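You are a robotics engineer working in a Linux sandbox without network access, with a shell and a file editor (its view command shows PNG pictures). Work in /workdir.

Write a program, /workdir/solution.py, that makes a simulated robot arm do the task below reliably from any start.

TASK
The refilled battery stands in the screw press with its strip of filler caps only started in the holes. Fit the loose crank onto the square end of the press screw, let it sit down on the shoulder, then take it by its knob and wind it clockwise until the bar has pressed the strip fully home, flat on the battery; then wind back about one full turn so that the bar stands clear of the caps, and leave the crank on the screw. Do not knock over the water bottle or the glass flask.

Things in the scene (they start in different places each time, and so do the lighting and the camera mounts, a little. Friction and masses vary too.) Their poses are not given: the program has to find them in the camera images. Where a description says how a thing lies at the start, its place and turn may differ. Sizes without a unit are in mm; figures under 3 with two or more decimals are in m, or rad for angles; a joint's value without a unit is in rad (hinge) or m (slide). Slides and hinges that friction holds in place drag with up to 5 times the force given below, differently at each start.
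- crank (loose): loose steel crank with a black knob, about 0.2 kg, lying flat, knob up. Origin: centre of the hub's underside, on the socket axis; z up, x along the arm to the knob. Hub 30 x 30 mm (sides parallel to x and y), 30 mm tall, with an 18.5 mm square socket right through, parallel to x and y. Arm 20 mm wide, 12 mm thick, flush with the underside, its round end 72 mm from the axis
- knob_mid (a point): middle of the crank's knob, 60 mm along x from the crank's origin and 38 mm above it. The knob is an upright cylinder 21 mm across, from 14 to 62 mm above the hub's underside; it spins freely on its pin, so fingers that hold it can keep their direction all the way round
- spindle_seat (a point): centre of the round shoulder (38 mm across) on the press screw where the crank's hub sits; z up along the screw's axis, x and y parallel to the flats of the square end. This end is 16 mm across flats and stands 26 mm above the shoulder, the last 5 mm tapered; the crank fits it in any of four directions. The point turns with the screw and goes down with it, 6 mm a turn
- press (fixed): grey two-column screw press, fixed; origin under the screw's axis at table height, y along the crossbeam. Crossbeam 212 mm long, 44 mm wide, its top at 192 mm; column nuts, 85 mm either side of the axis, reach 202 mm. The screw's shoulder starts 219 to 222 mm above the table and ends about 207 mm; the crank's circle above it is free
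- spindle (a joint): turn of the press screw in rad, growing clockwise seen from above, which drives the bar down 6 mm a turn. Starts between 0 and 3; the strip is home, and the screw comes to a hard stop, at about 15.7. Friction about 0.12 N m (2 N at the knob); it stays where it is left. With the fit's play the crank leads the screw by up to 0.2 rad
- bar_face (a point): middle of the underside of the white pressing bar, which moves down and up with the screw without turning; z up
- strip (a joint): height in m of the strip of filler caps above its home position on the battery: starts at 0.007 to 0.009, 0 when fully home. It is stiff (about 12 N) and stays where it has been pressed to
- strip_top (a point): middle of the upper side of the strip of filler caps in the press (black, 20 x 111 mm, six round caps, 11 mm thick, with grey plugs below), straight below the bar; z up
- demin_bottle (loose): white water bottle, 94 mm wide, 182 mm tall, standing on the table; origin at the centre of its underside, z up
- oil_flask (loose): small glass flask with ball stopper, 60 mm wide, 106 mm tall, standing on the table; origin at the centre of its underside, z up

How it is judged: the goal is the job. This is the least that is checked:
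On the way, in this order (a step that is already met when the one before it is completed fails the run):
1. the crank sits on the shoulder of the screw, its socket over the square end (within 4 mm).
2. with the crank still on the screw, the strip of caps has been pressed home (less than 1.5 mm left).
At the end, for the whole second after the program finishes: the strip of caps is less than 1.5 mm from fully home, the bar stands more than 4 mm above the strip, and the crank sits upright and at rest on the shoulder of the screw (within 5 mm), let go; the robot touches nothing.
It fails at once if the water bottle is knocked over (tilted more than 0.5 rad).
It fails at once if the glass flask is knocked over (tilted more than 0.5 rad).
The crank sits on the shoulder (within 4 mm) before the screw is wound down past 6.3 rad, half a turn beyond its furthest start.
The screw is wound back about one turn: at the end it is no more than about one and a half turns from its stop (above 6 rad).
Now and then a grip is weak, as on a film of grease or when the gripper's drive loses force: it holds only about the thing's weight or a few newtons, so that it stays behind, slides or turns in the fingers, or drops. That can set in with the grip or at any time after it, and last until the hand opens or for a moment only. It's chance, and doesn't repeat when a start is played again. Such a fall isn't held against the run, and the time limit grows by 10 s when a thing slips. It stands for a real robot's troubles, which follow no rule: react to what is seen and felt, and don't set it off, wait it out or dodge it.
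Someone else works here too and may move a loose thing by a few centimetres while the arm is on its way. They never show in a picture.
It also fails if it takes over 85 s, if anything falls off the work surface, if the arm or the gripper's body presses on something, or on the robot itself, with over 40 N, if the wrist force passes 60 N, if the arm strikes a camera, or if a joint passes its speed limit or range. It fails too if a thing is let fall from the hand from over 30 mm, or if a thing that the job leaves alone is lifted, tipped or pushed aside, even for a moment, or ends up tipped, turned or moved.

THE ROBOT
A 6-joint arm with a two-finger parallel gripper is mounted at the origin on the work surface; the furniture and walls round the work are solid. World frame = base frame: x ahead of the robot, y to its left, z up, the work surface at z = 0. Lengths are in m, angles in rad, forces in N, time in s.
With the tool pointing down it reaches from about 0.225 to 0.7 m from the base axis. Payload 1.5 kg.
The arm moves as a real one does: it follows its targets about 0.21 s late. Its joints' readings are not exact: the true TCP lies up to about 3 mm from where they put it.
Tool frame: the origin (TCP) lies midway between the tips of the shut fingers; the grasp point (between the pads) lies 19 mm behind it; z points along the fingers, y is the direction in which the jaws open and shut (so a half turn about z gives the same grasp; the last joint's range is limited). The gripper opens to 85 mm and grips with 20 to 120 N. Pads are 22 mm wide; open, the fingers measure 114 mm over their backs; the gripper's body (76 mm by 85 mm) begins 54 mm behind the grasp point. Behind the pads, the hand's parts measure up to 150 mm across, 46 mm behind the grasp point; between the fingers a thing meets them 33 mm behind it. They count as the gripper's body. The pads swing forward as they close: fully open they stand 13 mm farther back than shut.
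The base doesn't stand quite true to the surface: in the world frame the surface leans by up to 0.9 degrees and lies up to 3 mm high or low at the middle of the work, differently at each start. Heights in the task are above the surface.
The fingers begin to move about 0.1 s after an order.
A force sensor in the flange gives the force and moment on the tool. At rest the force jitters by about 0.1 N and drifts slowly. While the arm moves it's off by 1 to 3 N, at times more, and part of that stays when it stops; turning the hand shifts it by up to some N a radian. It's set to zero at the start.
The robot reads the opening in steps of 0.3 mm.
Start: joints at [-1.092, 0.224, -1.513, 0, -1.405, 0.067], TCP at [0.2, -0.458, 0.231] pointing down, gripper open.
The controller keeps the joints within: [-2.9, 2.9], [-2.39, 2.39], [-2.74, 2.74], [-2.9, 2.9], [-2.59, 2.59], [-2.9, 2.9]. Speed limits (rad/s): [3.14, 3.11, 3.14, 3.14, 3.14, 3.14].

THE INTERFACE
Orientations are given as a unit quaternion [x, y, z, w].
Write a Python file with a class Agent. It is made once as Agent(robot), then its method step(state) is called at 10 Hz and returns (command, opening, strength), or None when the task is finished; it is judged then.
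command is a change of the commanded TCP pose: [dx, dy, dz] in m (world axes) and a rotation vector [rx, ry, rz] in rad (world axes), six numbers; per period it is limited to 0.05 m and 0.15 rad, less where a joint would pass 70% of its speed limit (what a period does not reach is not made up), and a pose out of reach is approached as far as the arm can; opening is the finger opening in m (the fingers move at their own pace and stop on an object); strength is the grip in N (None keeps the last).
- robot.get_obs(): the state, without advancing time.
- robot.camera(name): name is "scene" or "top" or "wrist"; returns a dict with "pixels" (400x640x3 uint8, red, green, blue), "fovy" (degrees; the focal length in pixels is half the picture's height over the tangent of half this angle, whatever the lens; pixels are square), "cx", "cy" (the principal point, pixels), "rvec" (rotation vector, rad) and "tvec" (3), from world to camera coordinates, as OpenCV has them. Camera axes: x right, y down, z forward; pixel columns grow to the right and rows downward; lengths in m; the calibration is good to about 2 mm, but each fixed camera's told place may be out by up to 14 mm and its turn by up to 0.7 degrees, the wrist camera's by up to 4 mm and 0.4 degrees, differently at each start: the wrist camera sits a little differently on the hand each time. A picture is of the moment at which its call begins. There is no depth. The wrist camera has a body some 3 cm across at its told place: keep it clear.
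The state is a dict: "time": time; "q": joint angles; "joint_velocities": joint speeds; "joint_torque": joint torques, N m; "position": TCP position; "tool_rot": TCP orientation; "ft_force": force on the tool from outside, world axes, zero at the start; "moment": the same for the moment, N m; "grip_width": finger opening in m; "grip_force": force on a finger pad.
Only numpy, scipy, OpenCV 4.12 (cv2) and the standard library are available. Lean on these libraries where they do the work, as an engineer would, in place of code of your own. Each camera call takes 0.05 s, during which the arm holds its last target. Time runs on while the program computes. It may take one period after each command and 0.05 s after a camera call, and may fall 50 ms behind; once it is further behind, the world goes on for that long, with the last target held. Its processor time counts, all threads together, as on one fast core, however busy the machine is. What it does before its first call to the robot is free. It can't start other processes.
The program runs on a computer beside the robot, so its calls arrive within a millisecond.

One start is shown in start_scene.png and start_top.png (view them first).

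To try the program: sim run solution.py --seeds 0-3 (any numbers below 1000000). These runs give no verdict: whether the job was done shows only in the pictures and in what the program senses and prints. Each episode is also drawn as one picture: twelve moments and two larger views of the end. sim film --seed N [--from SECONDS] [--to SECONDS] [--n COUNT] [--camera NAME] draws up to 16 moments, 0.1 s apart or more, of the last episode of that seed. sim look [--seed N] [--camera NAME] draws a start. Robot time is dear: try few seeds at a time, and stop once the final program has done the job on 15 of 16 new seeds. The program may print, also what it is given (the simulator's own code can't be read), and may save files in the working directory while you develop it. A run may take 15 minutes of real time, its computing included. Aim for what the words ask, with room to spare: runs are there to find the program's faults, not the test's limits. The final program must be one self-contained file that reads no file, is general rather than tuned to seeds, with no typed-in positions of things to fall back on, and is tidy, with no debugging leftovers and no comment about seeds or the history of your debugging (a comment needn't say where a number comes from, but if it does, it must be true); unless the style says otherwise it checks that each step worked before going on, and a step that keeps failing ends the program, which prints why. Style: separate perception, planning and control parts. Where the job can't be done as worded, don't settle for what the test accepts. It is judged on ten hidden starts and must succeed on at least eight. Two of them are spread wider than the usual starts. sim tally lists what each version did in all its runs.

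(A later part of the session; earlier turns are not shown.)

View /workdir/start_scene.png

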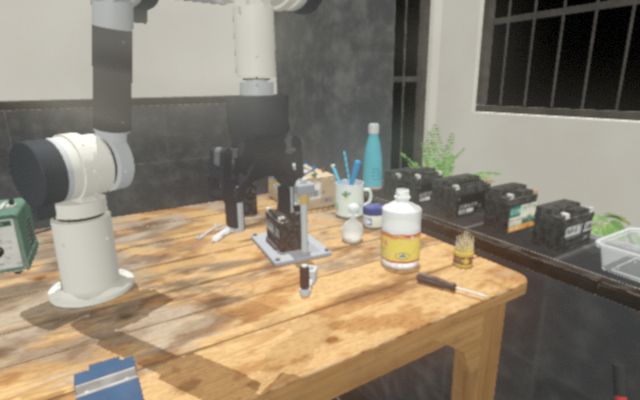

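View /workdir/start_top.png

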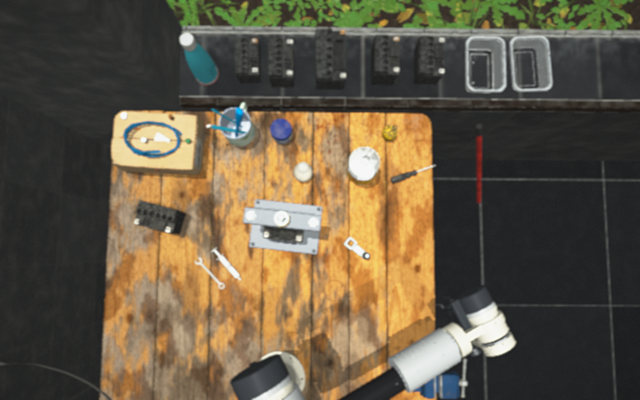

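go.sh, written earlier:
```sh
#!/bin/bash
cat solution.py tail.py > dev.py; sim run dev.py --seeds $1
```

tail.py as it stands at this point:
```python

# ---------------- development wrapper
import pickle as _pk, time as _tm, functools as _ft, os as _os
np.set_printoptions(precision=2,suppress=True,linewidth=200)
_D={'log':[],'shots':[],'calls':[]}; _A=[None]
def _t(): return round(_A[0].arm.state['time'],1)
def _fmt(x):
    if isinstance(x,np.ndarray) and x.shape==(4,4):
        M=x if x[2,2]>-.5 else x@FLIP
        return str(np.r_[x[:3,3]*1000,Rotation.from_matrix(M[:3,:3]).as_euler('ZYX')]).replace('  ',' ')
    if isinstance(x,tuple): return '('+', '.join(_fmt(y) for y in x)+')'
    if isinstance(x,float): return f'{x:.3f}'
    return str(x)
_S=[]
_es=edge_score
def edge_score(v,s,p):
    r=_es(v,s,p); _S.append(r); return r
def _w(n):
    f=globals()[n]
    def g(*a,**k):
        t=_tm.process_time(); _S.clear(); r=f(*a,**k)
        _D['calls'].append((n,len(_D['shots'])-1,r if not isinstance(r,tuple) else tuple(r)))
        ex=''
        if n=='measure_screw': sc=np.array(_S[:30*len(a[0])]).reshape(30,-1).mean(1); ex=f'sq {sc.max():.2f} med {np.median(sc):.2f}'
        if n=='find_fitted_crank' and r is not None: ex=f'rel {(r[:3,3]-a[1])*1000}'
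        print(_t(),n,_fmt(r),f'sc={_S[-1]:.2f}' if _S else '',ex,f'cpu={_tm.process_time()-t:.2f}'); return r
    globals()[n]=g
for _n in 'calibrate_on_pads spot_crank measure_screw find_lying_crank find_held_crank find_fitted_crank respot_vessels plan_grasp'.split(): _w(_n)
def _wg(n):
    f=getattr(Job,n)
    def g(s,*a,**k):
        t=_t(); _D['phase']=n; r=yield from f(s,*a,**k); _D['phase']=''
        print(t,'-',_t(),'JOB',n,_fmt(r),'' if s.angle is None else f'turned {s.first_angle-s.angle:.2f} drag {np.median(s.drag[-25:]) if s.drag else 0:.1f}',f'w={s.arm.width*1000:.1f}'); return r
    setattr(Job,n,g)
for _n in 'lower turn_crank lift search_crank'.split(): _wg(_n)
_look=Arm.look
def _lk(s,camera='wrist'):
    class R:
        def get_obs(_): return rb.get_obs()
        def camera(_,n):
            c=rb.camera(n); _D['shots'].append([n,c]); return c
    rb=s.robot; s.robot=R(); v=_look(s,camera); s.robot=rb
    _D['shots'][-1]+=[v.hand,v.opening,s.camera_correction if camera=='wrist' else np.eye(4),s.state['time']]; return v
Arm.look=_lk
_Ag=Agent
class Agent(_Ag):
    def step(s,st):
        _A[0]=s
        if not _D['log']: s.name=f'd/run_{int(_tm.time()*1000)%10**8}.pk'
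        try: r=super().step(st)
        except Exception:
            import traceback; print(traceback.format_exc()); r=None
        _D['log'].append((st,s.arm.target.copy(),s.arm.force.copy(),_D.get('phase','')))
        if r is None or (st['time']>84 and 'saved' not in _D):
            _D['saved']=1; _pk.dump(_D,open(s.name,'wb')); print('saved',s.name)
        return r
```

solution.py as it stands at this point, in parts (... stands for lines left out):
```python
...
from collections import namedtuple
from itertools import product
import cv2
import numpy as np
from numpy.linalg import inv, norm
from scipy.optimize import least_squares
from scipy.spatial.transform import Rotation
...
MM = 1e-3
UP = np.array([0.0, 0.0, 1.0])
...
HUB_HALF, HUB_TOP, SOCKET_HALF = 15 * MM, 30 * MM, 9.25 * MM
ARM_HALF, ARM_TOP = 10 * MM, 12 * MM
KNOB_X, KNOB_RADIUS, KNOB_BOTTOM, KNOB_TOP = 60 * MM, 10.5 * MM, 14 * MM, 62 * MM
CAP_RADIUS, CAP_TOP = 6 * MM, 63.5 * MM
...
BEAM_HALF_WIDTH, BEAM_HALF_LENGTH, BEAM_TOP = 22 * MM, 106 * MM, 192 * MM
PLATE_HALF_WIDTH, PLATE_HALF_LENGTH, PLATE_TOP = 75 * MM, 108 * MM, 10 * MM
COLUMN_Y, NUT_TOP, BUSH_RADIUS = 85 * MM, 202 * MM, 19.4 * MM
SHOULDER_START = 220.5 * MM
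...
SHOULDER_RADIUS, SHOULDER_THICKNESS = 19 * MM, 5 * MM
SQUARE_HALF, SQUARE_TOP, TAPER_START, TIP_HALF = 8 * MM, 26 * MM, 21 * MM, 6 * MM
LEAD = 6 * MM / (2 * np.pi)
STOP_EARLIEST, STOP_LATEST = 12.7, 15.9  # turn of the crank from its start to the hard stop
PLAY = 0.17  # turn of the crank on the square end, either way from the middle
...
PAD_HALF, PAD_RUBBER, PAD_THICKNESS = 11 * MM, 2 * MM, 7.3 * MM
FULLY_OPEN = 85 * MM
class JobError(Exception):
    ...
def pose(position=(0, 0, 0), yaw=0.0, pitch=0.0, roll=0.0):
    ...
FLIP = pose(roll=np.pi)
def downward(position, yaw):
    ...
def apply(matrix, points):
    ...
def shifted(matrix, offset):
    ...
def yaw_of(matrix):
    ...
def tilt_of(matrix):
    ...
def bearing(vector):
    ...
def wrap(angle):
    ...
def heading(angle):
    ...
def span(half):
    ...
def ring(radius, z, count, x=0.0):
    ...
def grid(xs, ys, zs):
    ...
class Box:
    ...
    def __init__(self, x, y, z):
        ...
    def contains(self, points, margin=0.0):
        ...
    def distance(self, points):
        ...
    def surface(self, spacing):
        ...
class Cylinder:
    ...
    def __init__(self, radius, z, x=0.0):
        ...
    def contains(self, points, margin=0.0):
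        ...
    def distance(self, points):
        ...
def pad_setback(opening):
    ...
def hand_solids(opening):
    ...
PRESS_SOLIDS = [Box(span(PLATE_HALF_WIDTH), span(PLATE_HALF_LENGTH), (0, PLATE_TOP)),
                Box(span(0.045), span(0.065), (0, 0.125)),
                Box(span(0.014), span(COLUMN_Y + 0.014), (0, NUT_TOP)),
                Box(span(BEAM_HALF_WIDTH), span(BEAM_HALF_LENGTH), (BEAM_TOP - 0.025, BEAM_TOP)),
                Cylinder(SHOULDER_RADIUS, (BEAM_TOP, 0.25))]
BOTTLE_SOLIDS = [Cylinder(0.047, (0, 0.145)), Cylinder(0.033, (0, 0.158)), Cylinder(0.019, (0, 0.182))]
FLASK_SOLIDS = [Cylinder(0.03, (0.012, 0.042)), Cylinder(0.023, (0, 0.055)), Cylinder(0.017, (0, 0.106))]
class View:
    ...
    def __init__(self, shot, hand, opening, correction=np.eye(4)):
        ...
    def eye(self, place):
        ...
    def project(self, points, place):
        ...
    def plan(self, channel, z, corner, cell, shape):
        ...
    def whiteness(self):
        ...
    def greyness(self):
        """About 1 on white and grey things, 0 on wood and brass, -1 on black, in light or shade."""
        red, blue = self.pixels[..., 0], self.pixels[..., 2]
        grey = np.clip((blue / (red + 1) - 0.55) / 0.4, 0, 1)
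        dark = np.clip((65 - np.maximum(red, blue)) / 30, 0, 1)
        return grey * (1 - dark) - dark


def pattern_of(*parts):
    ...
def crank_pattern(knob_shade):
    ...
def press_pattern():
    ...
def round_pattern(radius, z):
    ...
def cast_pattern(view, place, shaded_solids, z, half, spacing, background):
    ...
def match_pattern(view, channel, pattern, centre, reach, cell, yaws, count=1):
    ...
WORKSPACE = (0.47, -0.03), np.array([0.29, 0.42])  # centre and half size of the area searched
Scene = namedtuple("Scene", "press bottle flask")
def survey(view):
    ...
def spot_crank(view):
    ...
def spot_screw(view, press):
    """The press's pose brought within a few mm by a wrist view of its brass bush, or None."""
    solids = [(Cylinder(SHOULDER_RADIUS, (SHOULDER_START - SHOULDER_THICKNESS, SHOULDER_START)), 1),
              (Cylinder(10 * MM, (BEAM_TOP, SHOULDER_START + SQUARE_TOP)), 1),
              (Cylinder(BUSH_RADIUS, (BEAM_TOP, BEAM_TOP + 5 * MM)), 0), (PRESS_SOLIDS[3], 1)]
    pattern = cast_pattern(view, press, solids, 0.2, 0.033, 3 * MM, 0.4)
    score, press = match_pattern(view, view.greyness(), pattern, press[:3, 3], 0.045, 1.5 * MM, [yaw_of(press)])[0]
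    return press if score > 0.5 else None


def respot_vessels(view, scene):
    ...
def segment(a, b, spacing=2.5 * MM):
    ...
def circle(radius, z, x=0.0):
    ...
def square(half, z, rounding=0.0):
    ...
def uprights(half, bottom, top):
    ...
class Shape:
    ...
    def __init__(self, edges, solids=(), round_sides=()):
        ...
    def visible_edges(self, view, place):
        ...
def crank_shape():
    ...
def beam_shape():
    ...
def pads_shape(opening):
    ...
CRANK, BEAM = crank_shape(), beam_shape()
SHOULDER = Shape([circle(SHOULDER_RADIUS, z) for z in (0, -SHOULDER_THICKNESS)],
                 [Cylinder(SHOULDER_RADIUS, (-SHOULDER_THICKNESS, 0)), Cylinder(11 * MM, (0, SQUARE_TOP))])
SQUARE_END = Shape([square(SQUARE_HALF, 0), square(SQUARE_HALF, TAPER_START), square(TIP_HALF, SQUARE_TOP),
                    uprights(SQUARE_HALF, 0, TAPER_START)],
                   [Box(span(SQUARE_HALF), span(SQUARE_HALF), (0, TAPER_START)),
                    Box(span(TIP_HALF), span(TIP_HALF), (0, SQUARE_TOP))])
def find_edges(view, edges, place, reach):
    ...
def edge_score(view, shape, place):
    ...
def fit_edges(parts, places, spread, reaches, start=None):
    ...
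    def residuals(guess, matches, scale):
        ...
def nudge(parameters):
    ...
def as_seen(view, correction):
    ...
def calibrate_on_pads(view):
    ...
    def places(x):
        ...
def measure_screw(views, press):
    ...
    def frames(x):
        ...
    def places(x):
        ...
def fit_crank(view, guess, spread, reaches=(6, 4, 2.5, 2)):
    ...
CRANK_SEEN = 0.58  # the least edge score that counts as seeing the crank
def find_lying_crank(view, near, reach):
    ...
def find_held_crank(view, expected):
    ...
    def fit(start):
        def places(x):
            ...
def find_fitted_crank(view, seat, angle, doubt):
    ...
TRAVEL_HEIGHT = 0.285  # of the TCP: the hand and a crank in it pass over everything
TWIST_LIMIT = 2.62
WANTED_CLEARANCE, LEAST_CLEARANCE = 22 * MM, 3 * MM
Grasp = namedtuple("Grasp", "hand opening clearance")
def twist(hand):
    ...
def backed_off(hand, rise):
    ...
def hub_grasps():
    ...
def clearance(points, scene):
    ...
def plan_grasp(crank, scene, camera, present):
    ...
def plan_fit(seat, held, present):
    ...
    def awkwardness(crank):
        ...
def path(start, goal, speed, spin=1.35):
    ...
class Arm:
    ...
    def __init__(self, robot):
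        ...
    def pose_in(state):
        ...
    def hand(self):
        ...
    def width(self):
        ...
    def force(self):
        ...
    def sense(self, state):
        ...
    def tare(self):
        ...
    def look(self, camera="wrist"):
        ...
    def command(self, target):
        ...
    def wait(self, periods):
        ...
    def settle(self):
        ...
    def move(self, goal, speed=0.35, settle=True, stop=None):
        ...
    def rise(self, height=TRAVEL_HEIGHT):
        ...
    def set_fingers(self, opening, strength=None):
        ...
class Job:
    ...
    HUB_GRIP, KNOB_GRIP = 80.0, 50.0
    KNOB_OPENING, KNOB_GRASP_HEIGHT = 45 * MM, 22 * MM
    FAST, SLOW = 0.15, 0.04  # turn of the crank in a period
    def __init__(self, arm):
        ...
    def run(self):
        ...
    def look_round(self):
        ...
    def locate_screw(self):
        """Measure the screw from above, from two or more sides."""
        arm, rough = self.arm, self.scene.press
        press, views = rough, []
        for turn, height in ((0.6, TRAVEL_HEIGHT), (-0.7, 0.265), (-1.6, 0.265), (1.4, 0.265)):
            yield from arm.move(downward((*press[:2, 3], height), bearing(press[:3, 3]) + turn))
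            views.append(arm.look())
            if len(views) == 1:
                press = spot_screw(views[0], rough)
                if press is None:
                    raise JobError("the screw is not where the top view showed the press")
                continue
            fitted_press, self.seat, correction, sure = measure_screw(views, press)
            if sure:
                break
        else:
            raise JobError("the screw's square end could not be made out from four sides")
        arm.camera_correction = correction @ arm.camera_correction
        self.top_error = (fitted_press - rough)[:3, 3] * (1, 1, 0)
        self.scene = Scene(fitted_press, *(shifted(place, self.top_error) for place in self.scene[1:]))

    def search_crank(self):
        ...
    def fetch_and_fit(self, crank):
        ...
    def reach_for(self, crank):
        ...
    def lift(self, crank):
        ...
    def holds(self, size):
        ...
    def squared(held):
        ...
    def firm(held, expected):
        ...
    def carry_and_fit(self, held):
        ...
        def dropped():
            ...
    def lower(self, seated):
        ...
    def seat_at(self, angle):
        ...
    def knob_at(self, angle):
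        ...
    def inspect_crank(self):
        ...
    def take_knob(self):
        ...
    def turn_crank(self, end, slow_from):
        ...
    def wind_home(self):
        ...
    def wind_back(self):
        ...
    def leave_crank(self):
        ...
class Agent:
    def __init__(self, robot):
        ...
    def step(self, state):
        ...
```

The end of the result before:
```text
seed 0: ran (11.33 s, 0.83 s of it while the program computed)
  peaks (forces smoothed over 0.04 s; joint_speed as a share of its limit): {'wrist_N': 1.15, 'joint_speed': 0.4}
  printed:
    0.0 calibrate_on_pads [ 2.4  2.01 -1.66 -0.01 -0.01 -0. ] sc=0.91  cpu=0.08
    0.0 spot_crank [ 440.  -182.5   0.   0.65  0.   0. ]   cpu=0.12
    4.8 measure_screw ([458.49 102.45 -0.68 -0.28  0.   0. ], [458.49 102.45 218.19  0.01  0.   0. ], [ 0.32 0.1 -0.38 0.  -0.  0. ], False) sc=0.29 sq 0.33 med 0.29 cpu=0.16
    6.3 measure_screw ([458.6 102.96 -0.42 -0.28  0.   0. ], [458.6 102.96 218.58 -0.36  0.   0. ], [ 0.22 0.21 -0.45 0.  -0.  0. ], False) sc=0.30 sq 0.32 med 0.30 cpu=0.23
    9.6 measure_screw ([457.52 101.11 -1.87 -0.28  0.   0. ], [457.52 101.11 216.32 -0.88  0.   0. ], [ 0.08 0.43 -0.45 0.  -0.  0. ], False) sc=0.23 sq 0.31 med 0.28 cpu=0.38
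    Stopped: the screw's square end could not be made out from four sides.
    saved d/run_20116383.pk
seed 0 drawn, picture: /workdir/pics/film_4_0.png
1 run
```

```bash
cd /workdir; cat > ol.py <<'E'
from solution import *
import pickle,glob,time,os
np.set_printoptions(precision=3,suppress=True,linewidth=200)
def load(f=None):
    f=f or max(glob.glob('d/run_*'),key=os.path.getmtime)
    D=pickle.load(open(f,'rb')); D['V']=[View(c,h,o,k) for n,c,h,o,k,t in D['shots']]; return D
def draw(v,items,h=55,g=1.4,Z=550):
    c=v.project(items[0][0].edges[:,:3],items[0][1]); c=((c.min(0)+c.max(0))/2).astype(int)
    k=Z/(2*h); M=np.array([[k,0,-(c[0]-h)*k],[0,k,-(c[1]-h)*k]])
    im=cv2.warpAffine(np.clip(v.pixels[...,::-1]*g,0,255).astype('uint8'),M,(Z,Z),flags=cv2.INTER_CUBIC)
    for sh,T in items:
        for p in v.project(sh.visible_edges(v,T)[:,:3],T): cv2.circle(im,tuple(np.rint(M@[*p,1]).astype(int)),2,(0,0,255),-1)
    return im
def tile(ims,n,f='m.png'):
    ims=list(ims); ims+=[ims[0]*0]*(-len(ims)%n)
    cv2.imwrite(f,np.vstack([np.hstack(ims[i:i+n]) for i in range(0,len(ims),n)]))
def raw(v): return v.pixels[...,::-1].astype('uint8').copy()
E
cat > t8.py <<'E'
from ol import *
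D=load(); V=D['V']; sc=survey(V[1]); print(sc.press[:3,3],yaw_of(sc.press))
press=sc.press; view=V[2]
solids = [(Cylinder(SHOULDER_RADIUS, (SHOULDER_START - SHOULDER_THICKNESS, SHOULDER_START)), 1),(Cylinder(10 * MM, (BEAM_TOP, SHOULDER_START + SQUARE_TOP)), 1),(Cylinder(BUSH_RADIUS, (BEAM_TOP, BEAM_TOP + 5 * MM)), 0), (PRESS_SOLIDS[3], 1)]
for view in V[2:]:
  for bg in (.4,np.nan):
    pattern = cast_pattern(view, press, solids, 0.2, 0.033, 3 * MM, bg)
    print([(round(s,2),p[:2,3]) for s,p in match_pattern(view, view.greyness(), pattern, press[:3, 3], 0.045, 1.5 * MM, [yaw_of(press)],3)])
tile([raw(v) for v in V[2:]]+[cv2.cvtColor(((v.greyness()+1)*127).astype('uint8'),cv2.COLOR_GRAY2BGR) for v in V[2:4]],2)
E
python3 t8.py
```

View /workdir/m.png

```text
[0.47  0.145 0.   ] -0.3107963267948955
[(np.float64(0.62), array([0.457, 0.1  ])), (np.float64(0.6), array([0.47 , 0.141])), (np.float64(0.4), array([0.501, 0.189]))]
[(np.float64(0.87), array([0.47 , 0.141])), (np.float64(0.19), array([0.425, 0.115])), (np.float64(0.16), array([0.445, 0.141]))]
[(np.float64(0.79), array([0.47 , 0.141])), (np.float64(0.27), array([0.458, 0.1  ])), (np.float64(0.24), array([0.485, 0.19 ]))]
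[(np.float64(0.79), array([0.47 , 0.141])), (np.float64(0.47), array([0.501, 0.142])), (np.float64(0.45), array([0.491, 0.103]))]
[(np.float64(0.68), array([0.468, 0.141])), (np.float64(0.3), array([0.455, 0.1  ])), (np.float64(0.13), array([0.489, 0.175]))]
[(np.float64(0.64), array([0.468, 0.141])), (np.float64(0.22), array([0.482, 0.115])), (np.float64(0.16), array([0.426, 0.163]))]
[(np.float64(0.82), array([0.47 , 0.142])), (np.float64(0.63), array([0.457, 0.1  ])), (np.float64(0.56), array([0.477, 0.168]))]
[(np.float64(0.73), array([0.47 , 0.142])), (np.float64(0.31), array([0.46 , 0.174])), (np.float64(0.3), array([0.445, 0.121]))]
```

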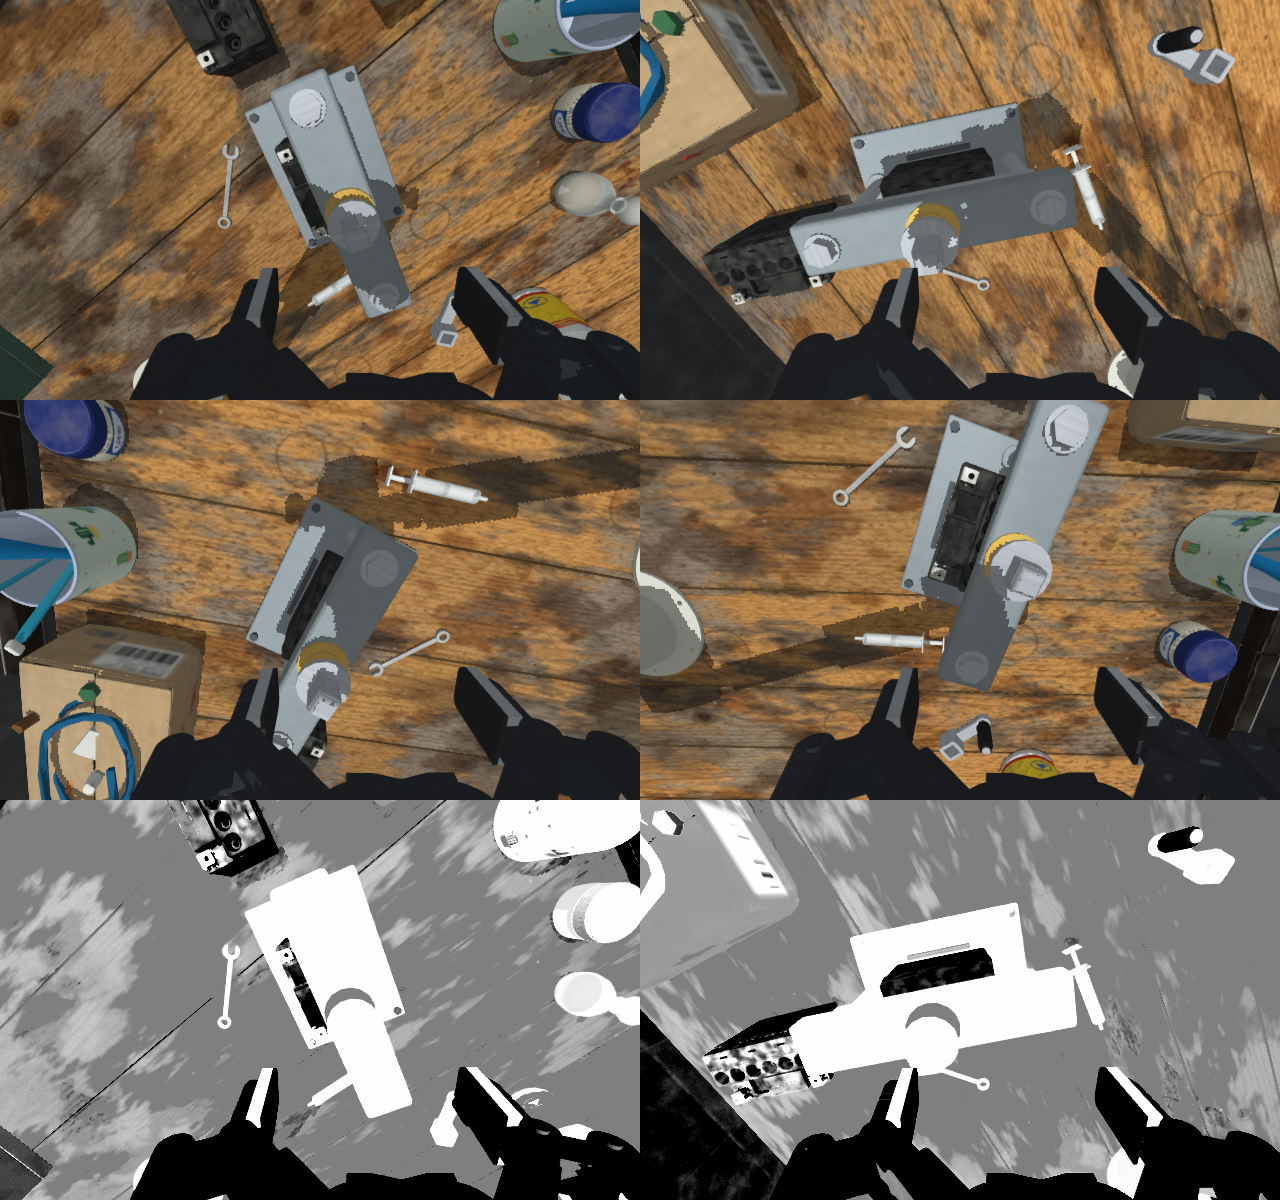

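```bash
cd /workdir; python3 - <<'E'
s=open('solution.py').read()
s=s.replace("0.2, 0.033, 3 * MM, 0.4)","0.2, 0.03, 2 * MM, np.nan)")
s=s.replace('''    """The press's pose brought within a few mm by a wrist view of its brass bush, or None."""''','''    """(correlation, pose) of the press, brought within a few mm by a wrist view of its brass bush."""''')
s=s.replace('''    score, press = match_pattern(view, view.greyness(), pattern, press[:3, 3], 0.045, 1.5 * MM, [yaw_of(press)])[0]
    return press if score > 0.5 else None''','''    return match_pattern(view, view.greyness(), pattern, press[:3, 3], 0.045, 1 * MM, [yaw_of(press)])[0]''')
s=s.replace('''        press, views = rough, []
''','''        press, best, views = rough, 0.5, []
''')
s=s.replace('''            if len(views) == 1:
                press = spot_screw(views[0], rough)
                if press is None:
                    raise JobError("the screw is not where the top view showed the press")
                continue
            fitted_press, self.seat, correction, sure = measure_screw(views, press)
            if sure:
                break
''','''            best, press = max((best, press), spot_screw(views[-1], press), key=lambda found: found[0])
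            if len(views) > 1:
                fitted_press, self.seat, correction, sure = measure_screw(views, press)
                if sure:
                    break
''')
s=s.replace("(65 - np.maximum(red, blue)) / 30","(55 - np.maximum(red, blue)) / 22")
open('solution.py','w').write(s)
E
sed -i "s/calibrate_on_pads spot_crank/calibrate_on_pads spot_screw spot_crank/" tail.py; ./go.sh 0
```

```text
seed 0: ran (35.83 s, 0.38 s of it while the program computed)
  peaks (forces smoothed over 0.04 s; joint_speed as a share of its limit): {'wrist_N': 21.53, 'joint_speed': 0.4}
  printed:
    0.0 calibrate_on_pads [ 2.4  2.01 -1.66 -0.01 -0.01 -0. ] sc=0.91  cpu=0.10
    0.0 spot_crank [ 440.  -182.5   0.   0.65  0.   0. ]   cpu=0.20
    3.0 spot_screw (0.887, [470.  141.   0.  -0.31  0.   0. ])   cpu=0.04
    4.9 spot_screw (0.900, [470.  141.   0.  -0.31  0.   0. ])   cpu=0.05
    4.9 measure_screw ([469.81 140.97 -0.18 -0.28  0.   0. ], [469.81 140.97 221.76 -0.35  0.   0. ], [ 0.69 0.55 -0.73 0.  -0.  0. ], True) sc=0.86 sq 0.78 med 0.36 cpu=0.22
    4.9 plan_grasp ([ 443.17 -180.06  8.   -2.49  0.   -0. ], 0.044, 0.039)   cpu=0.00
    7.6 find_lying_crank [ 431.41 -185.91  -4.24  0.67  0.   0.01] sc=0.89  cpu=0.09
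    7.6 respot_vessels ([469.81 140.97 -0.18 -0.28  0.   0. ], [ 548.81 -250.03  0.   0.   0.   0. ], [ 710.81 -105.03  0.   0.   0.   0. ])   cpu=0.01
    7.6 plan_grasp ([ 435.69 -182.58  3.84  -2.47  0.14  -0.01], 0.044, 0.023)   cpu=0.01
    9.4 find_lying_crank [ 430.98 -187.01  1.06  0.68  -0.01  0.01] sc=0.79  cpu=0.09
    9.4 plan_grasp ([ 435.14 -183.73  9.22  -2.46  0.15  -0.01], 0.044, 0.023)   cpu=0.01
    12.4 find_held_crank [ 6.48 -1.07 7.74 3.12 -0.12 0.01] sc=0.86  cpu=0.04
    11.1 - 12.4 JOB lift [ 6.48 -1.07 7.74 3.12 -0.12 0.01]  w=28.5
    15.8 find_held_crank [ 6.11 -1.07 7.8  3.11 -0.11 0.01] sc=0.82  cpu=0.03
    15.8 - 18.6 JOB lower False  w=28.5
    19.6 find_held_crank [ 5.97 -1.03 7.76 3.1 -0.1  0.01] sc=0.78  cpu=0.02
    19.6 - 22.3 JOB lower False  w=28.5
    23.3 find_held_crank [ 5.9 -0.92 7.99 3.1 -0.1  0.01] sc=0.78  cpu=0.03
    23.3 - 26.2 JOB lower False  w=28.5
    27.2 find_held_crank [ 5.94 -0.96 7.85 3.1 -0.1  0.01] sc=0.77  cpu=0.03
    27.2 - 28.9 JOB lower False  w=28.5
    29.6 find_held_crank [ 5.87 -0.9  7.97 3.1 -0.1  0.01] sc=0.78  cpu=0.03
    29.6 - 31.3 JOB lower False  w=28.5
    32.2 find_held_crank [ 5.83 -0.91 7.99 3.1 -0.1  0.01] sc=0.78  cpu=0.03
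    32.2 - 33.8 JOB lower False  w=28.5
    Stopped: the crank's socket does not go over the square end.
    saved d/run_20160006.pk
seed 0 drawn, picture: /workdir/pics/film_5_0.png
1 run
```

```bash
cd /workdir; cat > lg.py <<'E'
from ol import *
import sys
D=load(sys.argv[3] if len(sys.argv)>3 else None); a,b=map(float,sys.argv[1:3])
np.set_printoptions(precision=1)
for st,T,F,ph in D['log']:
    if a<=st['time']<=b: print(f"{st['time']:.2f}",ph,T[:3,3]*1000,st['position']*1000,F,(st['moment']*100),f"w={st['grip_width']*1000:.1f} g={st['grip_force']:.0f}")
E
python3 lg.py 11 19.2; python3 lg.py 27.2 29;  cat > t9.py <<'E'
from ol import *
import sys
D=load(sys.argv[1] if len(sys.argv)>1 else None); V=D['V']; out=[]
for n,i,r in D['calls']:
    if n in('find_lying_crank','find_fitted_crank','find_held_crank'):
        if r is None: out.append(cv2.resize(raw(V[i])[:,120:520],(500,500)))
        else: out.append(draw(V[i],[(CRANK,V[i].hand@r if n=='find_held_crank' else r)],110,Z=500))
tile(out[:9],3)
E
python3 t9.py
```

View /workdir/m.png

```text
11.08 lift [ 435.1 -183.7    9.2] [ 435.1 -184.2   10.1] [ 0.   0.  -0.7] [-23.8  -7.3  -1.5] w=44.1 g=0
11.18 lift [ 435.1 -183.7    9.2] [ 435.3 -184.1   10. ] [-0.2  0.1 -0.7] [-24.4  -6.8  -2.2] w=44.1 g=0
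11.28 lift [ 435.1 -183.7    9.2] [ 435.2 -184.     9.9] [-1.1 -0.4 -0.2] [-16.    8.8   2.7] w=30.9 g=1
11.38 lift [ 435.1 -183.7    9.2] [ 435.6 -184.2   10.2] [-2.1 -0.7 20.8] [  6.3 -20.9   0.6] w=28.5 g=83
11.48 lift [ 434.8 -184.1   12.6] [ 435.6 -184.2   10.2] [-2.  -0.6 20.6] [  3.7 -18.8   0.1] w=28.5 g=83
11.58 lift [ 434.  -184.8   19.2] [ 435.6 -184.2   10.2] [-1.9 -0.8 20.7] [  2.7 -19.4  -0.5] w=28.5 g=83
11.68 lift [ 433.2 -185.5   25.9] [ 435.6 -184.2   10.2] [-1.8 -0.6 20.6] [  3.4 -20.4  -0.8] w=28.5 g=83
11.78 lift [ 432.9 -185.8   29.2] [ 435.1 -183.8   11. ] [ 1.1 -0.3 -3.9] [-34.3  -4.6  -1.7] w=28.5 g=80
11.88 lift [ 432.9 -185.8   29.2] [ 433.4 -182.4   15.8] [ 0.2 -0.3 -3.9] [-30.3  -0.1  -1. ] w=28.5 g=80
11.98 lift [ 432.9 -185.8   29.2] [ 433.  -182.    22.1] [ 0.4  0.2 -3.2] [-29.2  -0.6  -2. ] w=28.5 g=80
12.08 lift [ 432.9 -185.8   29.2] [ 432.2 -182.9   25.9] [ 0.3  0.5 -3.1] [-29.8   0.5  -0.8] w=28.5 g=80
12.18 lift [ 432.9 -185.8   29.2] [ 431.5 -183.7   27.2] [ 0.3  0.6 -3.7] [-29.2   0.8  -1. ] w=28.5 g=80
12.28 lift [ 432.9 -185.8   29.2] [ 431.7 -184.6   28.1] [-0.3  0.9 -3.6] [-29.4   2.3  -0. ] w=28.5 g=80
12.38  [ 431.6 -186.9   39.9] [ 432.3 -185.3   28.9] [-0.5  1.1 -2.9] [-29.6   1.2  -1.3] w=28.5 g=80
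12.53  [ 429.2 -189.1   61.2] [ 432.5 -185.7   29.5] [ 0.2  1.3 -3.6] [-29.   -1.   -0.9] w=28.5 g=80
12.63  [ 425.6 -192.5   93.2] [ 431.6 -186.    32.9] [-0.4  0.9 -4.2] [-30.8   2.3  -1.8] w=28.5 g=80
12.73  [ 421.9 -195.8  125.1] [ 430.2 -187.1   44.4] [-0.3  0.3 -4.3] [-30.1   2.2  -1.5] w=28.5 g=80
12.83  [ 418.3 -199.1  157.1] [ 428.2 -189.4   65.4] [-0.6  0.3 -3.6] [-32.4  -0.3  -0.8] w=28.5 g=80
12.93  [ 414.7 -202.5  189.1] [ 425.9 -192.7   93.5] [ 0.2  0.1 -3.8] [-31.2   0.   -0.8] w=28.5 g=80
13.03  [ 411.  -205.8  221.1] [ 423.1 -196.1  124.3] [ 0.6  0.1 -3.2] [-30.9  -0.6  -0.5] w=28.5 g=80
13.13  [ 407.4 -209.1  253. ] [ 419.8 -199.5  155.8] [ 0.1 -0.  -3.1] [-32.6  -0.3  -1.6] w=28.5 g=80
13.23  [ 404.9 -211.3  274.3] [ 416.2 -202.9  187.7] [ 0.1  0.6 -3.9] [-28.8   0.3  -1. ] w=28.5 g=80
13.33  [ 403.7 -212.5  285. ] [ 412.6 -206.3  219.6] [-0.3  0.6 -3.2] [-28.6   4.9  -1.4] w=28.5 g=80
13.43  [ 405.  -205.1  284.8] [ 409.5 -209.4  248.3] [-0.6  0.6 -1.8] [-30.5   1.5  -1.7] w=28.5 g=80
13.53  [ 407.5 -190.3  284.4] [ 407.  -211.5  269.1] [-0.3  1.2 -3.1] [-31.7   0.7  -1.5] w=28.5 g=80
13.63  [ 411.3 -168.2  283.8] [ 405.3 -210.8  280. ] [-0.5 -1.4 -3.3] [-41.8   2.9  -2.2] w=28.5 g=80
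13.73  [ 415.1 -146.   283.2] [ 404.9 -204.1  282.9] [-0.4 -0.4 -3.1] [-40.2   3.1  -1.7] w=28.5 g=80
13.83  [ 418.9 -123.9  282.5] [ 407.7 -190.2  284.7] [-1.5 -0.9 -2.9] [-38.2   1.7  -3.1] w=28.5 g=80
13.93  [ 422.6 -101.7  281.9] [ 412.4 -171.6  286.5] [-1.6  0.3 -3. ] [-33.7  -0.1  -2.3] w=28.5 g=80
14.03  [426.4 -79.6 281.3] [ 417.2 -150.7  287.5] [-1.3  2.5 -2.2] [-27.   -4.6  -2.2] w=28.5 g=80
14.13  [430.2 -57.4 280.7] [ 421.  -128.9  287. ] [-1.5  2.6 -3.4] [-28.   -2.2  -2. ] w=28.5 g=80
14.23  [434.  -35.3 280.1] [ 424.5 -106.6  287. ] [-2.1  3.1 -3.3] [-26.7  -4.5  -1.3] w=28.5 g=80
14.33  [437.8 -13.1 279.5] [427.  -84.1 286.4] [-1.9  3.6 -2.1] [-24.6  -5.1  -2.6] w=28.5 g=80
14.43  [441.5   9.  278.9] [429.6 -61.8 284.7] [-2.7  4.4 -4.5] [-23.5  -4.1  -1.6] w=28.5 g=80
14.53  [445.3  31.2 278.3] [433.6 -39.8 284.1] [-2.9  4.8 -2.6] [-21.5  -5.5  -1.3] w=28.5 g=80
14.63  [449.1  53.3 277.6] [437.6 -17.7 283.6] [-3.7  4.3 -3.8] [-18.2  -6.   -1.7] w=28.5 g=80
14.73  [452.9  75.5 277. ] [441.5   4.3 283.1] [-4.8  4.5 -2.8] [-18.   -5.4  -0.2] w=28.5 g=80
14.83  [456.7  97.6 276.4] [445.4  26.4 282.5] [-6.2  5.  -3.6] [-17.2  -5.3  -0.3] w=28.5 g=80
14.93  [460.4 119.8 275.8] [449.3  48.4 282. ] [-6.   5.1 -3.4] [-13.3  -3.5   1.9] w=28.5 g=80
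15.03  [463.  134.5 275.4] [453.2  70.5 281.5] [-7.2  4.  -3. ] [-16.1  -2.1   1.3] w=28.5 g=80
15.13  [464.2 141.9 275.2] [457.1  92.5 281. ] [-9.3  5.2 -3.4] [-10.2  -1.4   2.1] w=28.5 g=80
15.23  [464.2 141.9 275.2] [460.5 112.3 280.4] [-7.2  5.7 -3.7] [-3.4 -3.3  2.8] w=28.5 g=80
15.33  [464.2 141.9 275.2] [462.8 126.8 279.7] [-9.   5.7 -4. ] [-2.2 -1.1  3.1] w=28.5 g=80
15.43  [464.2 141.9 275.2] [463.9 134.7 279.2] [-8.3  4.3 -3.4] [-6.7  0.4  3.2] w=28.5 g=80
15.53  [464.2 141.9 275.2] [464.2 138.1 278.2] [-9.   3.8 -3.5] [-9.3 -0.2  4. ] w=28.5 g=80
15.63  [464.2 141.9 275.2] [464.3 139.6 277.1] [-7.9  4.2 -3.2] [-9.3 -2.2  3.7] w=28.5 g=80
15.73  [464.2 141.9 275.2] [464.3 140.5 276.5] [-7.6  4.5 -2.9] [-8.8 -3.5  2.8] w=28.5 g=80
15.83 lower [464.3 141.9 271.2] [464.3 141.  276.2] [-8.6  4.5 -3.1] [-9.4 -1.2  4.4] w=28.5 g=80
15.98 lower [464.4 141.9 263.2] [464.3 141.4 275.9] [-8.7  5.  -3.3] [-8.7  0.   4.5] w=28.5 g=80
16.08 lower [464.5 141.9 259.2] [464.3 141.5 275.9] [-8.7  4.6 -3.1] [-8.  -0.3  4. ] w=28.5 g=80
16.18 lower [464.5 141.9 259.2] [465.5 141.9 273.1] [-8.1  4.  -2.1] [-8.  -4.1  3. ] w=28.5 g=80
16.28 lower [464.5 141.9 259.2] [464.9 141.8 266.2] [-9.2  4.5 -3.4] [-6.6  0.8  4.7] w=28.5 g=80
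16.38 lower [464.5 141.9 259.2] [464.3 141.6 261.9] [-9.4  4.3 -3.2] [-7.3  2.   3.7] w=28.5 g=80
16.48 lower [464.5 141.9 259.2] [464.6 141.6 260.5] [-8.2  4.6 -3.2] [-6.9 -0.9  4.4] w=28.5 g=80
16.58 lower [464.4 142.1 257.9] [464.7 141.7 259.9] [0. 0. 0.] [-8.3 -0.9  3.9] w=28.5 g=80
16.68 lower [464.4 142.1 256.6] [464.7 141.6 259.6] [-0.4  0.2 -0.2] [-8.1 -0.7  4.7] w=28.5 g=80
16.78 lower [464.4 142.1 255.3] [464.7 141.7 259. ] [-0.3 -0.  -0.3] [-8.7  0.1  4. ] w=28.5 g=80
16.88 lower [464.4 142.1 254. ] [464.5 141.8 258. ] [ 0.3 -0.4  0.3] [-8.9 -0.2  3. ] w=28.5 g=80
16.98 lower [464.4 142.1 252.7] [464.5 141.8 256.9] [ 0.1 -0.5  0.3] [-8.6 -1.9  3.3] w=28.5 g=80
17.08 lower [464.4 142.1 251.4] [464.5 141.8 255.8] [-0.1 -0.2  1.1] [-5.7 -0.   4.4] w=28.5 g=80
17.18 lower [464.4 142.1 250.1] [464.5 141.8 254.7] [-0.5 -0.1  0.2] [-7.9 -0.3  3.7] w=28.5 g=80
17.28 lower [464.4 142.1 248.8] [464.5 141.8 253.6] [-0.2 -0.3  0.8] [-9.3  1.3  3.7] w=28.5 g=80
17.38 lower [464.4 142.1 247.5] [464.6 141.8 252.5] [ 0.5 -1.1  0.2] [-13.8 -11.6   3.3] w=28.5 g=80
17.48 lower [464.4 142.1 246.2] [464.6 141.8 251.4] [ 0.2 -1.5 -0.2] [-18.9 -15.3   3.9] w=28.5 g=80
17.58 lower [464.4 142.1 244.9] [464.6 141.8 250.4] [ 0.3 -1.3 -0.3] [-20.  -19.6   5.1] w=28.5 g=80
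17.68 lower [464.4 142.1 242.4] [464.7 141.8 248.9] [ 0.2 -0.9  0.1] [-22.6 -27.8   5. ] w=28.5 g=80
17.78 lower [464.4 142.1 239.9] [464.7 141.8 247.2] [ 1.  -0.4  0.8] [-18.8 -35.5   5.4] w=28.5 g=80
17.88 lower [464.4 142.1 237.4] [464.8 141.7 245.3] [ 1.7 -0.3  0.5] [-17.7 -39.5   4.2] w=28.5 g=80
17.98 lower [464.5 142.  234.9] [464.8 141.7 243. ] [ 2.3 -1.   1.5] [-25.9 -55.4   5.2] w=28.5 g=80
18.08 lower [464.7 142.  233.6] [464.9 141.7 240.6] [ 3.9 -1.   1.6] [-30.5 -70.8   5.1] w=28.5 g=80
18.18 lower [465.  141.9 232.3] [465.  141.7 238.2] [ 4.1 -2.   0.9] [-38.1 -82.7   3.9] w=28.5 g=80
18.28 lower [465.3 141.7 231. ] [465.1 141.7 236.1] [ 5.  -2.4  1.2] [-44.4 -89.2   5.6] w=28.5 g=80
18.38 lower [465.6 141.6 229.7] [465.2 141.7 234.5] [ 4.7 -2.3  1.9] [-45.4 -83.3   4.5] w=28.5 g=80
18.48 lower [465.6 141.6 233.8] [465.3 141.8 233.8] [ 2.6 -3.5 11.6] [-44.4 -22.1   7.6] w=28.5 g=81
18.58  [465.5 141.6 236.9] [465.3 141.8 233.8] [ 1.1 -4.  17.1] [-49.2  25.2  11.1] w=28.5 g=82
18.68  [465.3 141.6 242.9] [465.4 141.8 233.8] [ 0.9 -3.8 17. ] [-49.   27.   10.7] w=28.5 g=82
18.78  [465.  141.7 252. ] [465.3 141.8 233.8] [ 0.9 -3.7 16.9] [-50.2  26.2  10.9] w=28.5 g=82
18.88  [464.8 141.8 261.1] [465.1 141.7 234.6] [ 6.5 -2.9 -1.4] [ -51.5 -116.2    4.3] w=28.5 g=80
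18.98  [464.6 141.8 267.1] [464.9 141.7 239.3] [ 5.2 -2.  -2.2] [ -37.2 -105.6    4.7] w=28.5 g=80
19.08  [464.5 141.9 270.2] [464.7 141.7 245.8] [ 3.9 -0.5 -2. ] [-13.1 -87.3   2.9] w=28.5 g=80
19.18  [464.5 141.9 270.2] [464.3 141.6 254. ] [ 0.9  0.4 -0.9] [  2.3 -39.3   3.8] w=28.5 g=80
27.33 lower [463.2 141.9 262. ] [464.8 141.5 270.5] [ 0.2  0.5 -1.2] [-9.   0.6  4. ] w=28.5 g=80
27.43 lower [462.7 141.9 259.2] [464.8 141.5 270.7] [ 0.4  0.4 -0.7] [-8.  -1.4  3.2] w=28.5 g=80
27.53 lower [462.7 141.9 259.2] [464.9 141.5 270. ] [0.2 0.4 0.8] [-6.9  0.   3.7] w=28.5 g=80
27.63 lower [462.7 141.9 259.2] [464.  141.5 265.3] [-0.8  0.5 -0.1] [-7.3  2.1  5.1] w=28.5 g=80
27.73 lower [462.7 141.9 259.2] [463.  141.3 261.9] [-0.5 -0.1 -0.3] [-9.6  2.4  4.3] w=28.5 g=80
27.83 lower [462.7 141.9 259.2] [462.9 141.6 260.8] [-0.9  0.2 -0. ] [-8.9  2.   4.4] w=28.5 g=80
27.93 lower [462.5 142.2 257.9] [462.9 141.7 260.4] [0. 0. 0.] [-5.7  2.5  5.1] w=28.5 g=80
28.03 lower [462.5 142.2 256.6] [462.9 141.7 260.1] [0.2 0.2 0.3] [-7.4  3.9  4.6] w=28.5 g=80
28.13 lower [462.5 142.2 255.3] [462.8 141.8 259.5] [0.3 0.5 0.2] [-7.7  3.1  4.2] w=28.5 g=80
28.23 lower [462.5 142.2 254. ] [462.7 141.9 258.5] [ 0.3  0.  -0.5] [-7.7  2.5  3.6] w=28.5 g=80
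28.33 lower [462.5 142.2 252.7] [462.6 142.  257.4] [0.8 0.2 0.1] [-8.2  0.9  2.9] w=28.5 g=80
28.43 lower [462.5 142.2 251.4] [462.7 142.  256.3] [ 1.3 -0.3  0.6] [-13.5 -11.6   4.1] w=28.5 g=80
28.53 lower [462.6 142.2 250.1] [463.  141.8 255.3] [ 2.4 -0.7  1.3] [-19.6 -26.9   4.3] w=28.5 g=80
28.63 lower [462.9 142.1 248.8] [463.3 141.7 254.4] [ 4.1 -0.9  2.2] [-30.9 -53.9   2.8] w=28.5 g=80
28.73 lower [463.2 142.1 247.5] [463.6 141.8 253.5] [ 4.9 -0.3  5.2] [-25.8 -71.7   3.1] w=28.5 g=80
28.83 lower [463.2 142.1 253.2] [463.8 141.8 253.2] [ 3.6 -0.4 11.9] [-23.4 -47.1   3.5] w=28.5 g=81
28.93  [463.6 142.1 257.4] [464.2 141.9 252.2] [ 6.2 -2.   1.3] [-55.2 -99.5   3.8] w=28.5 g=80
```

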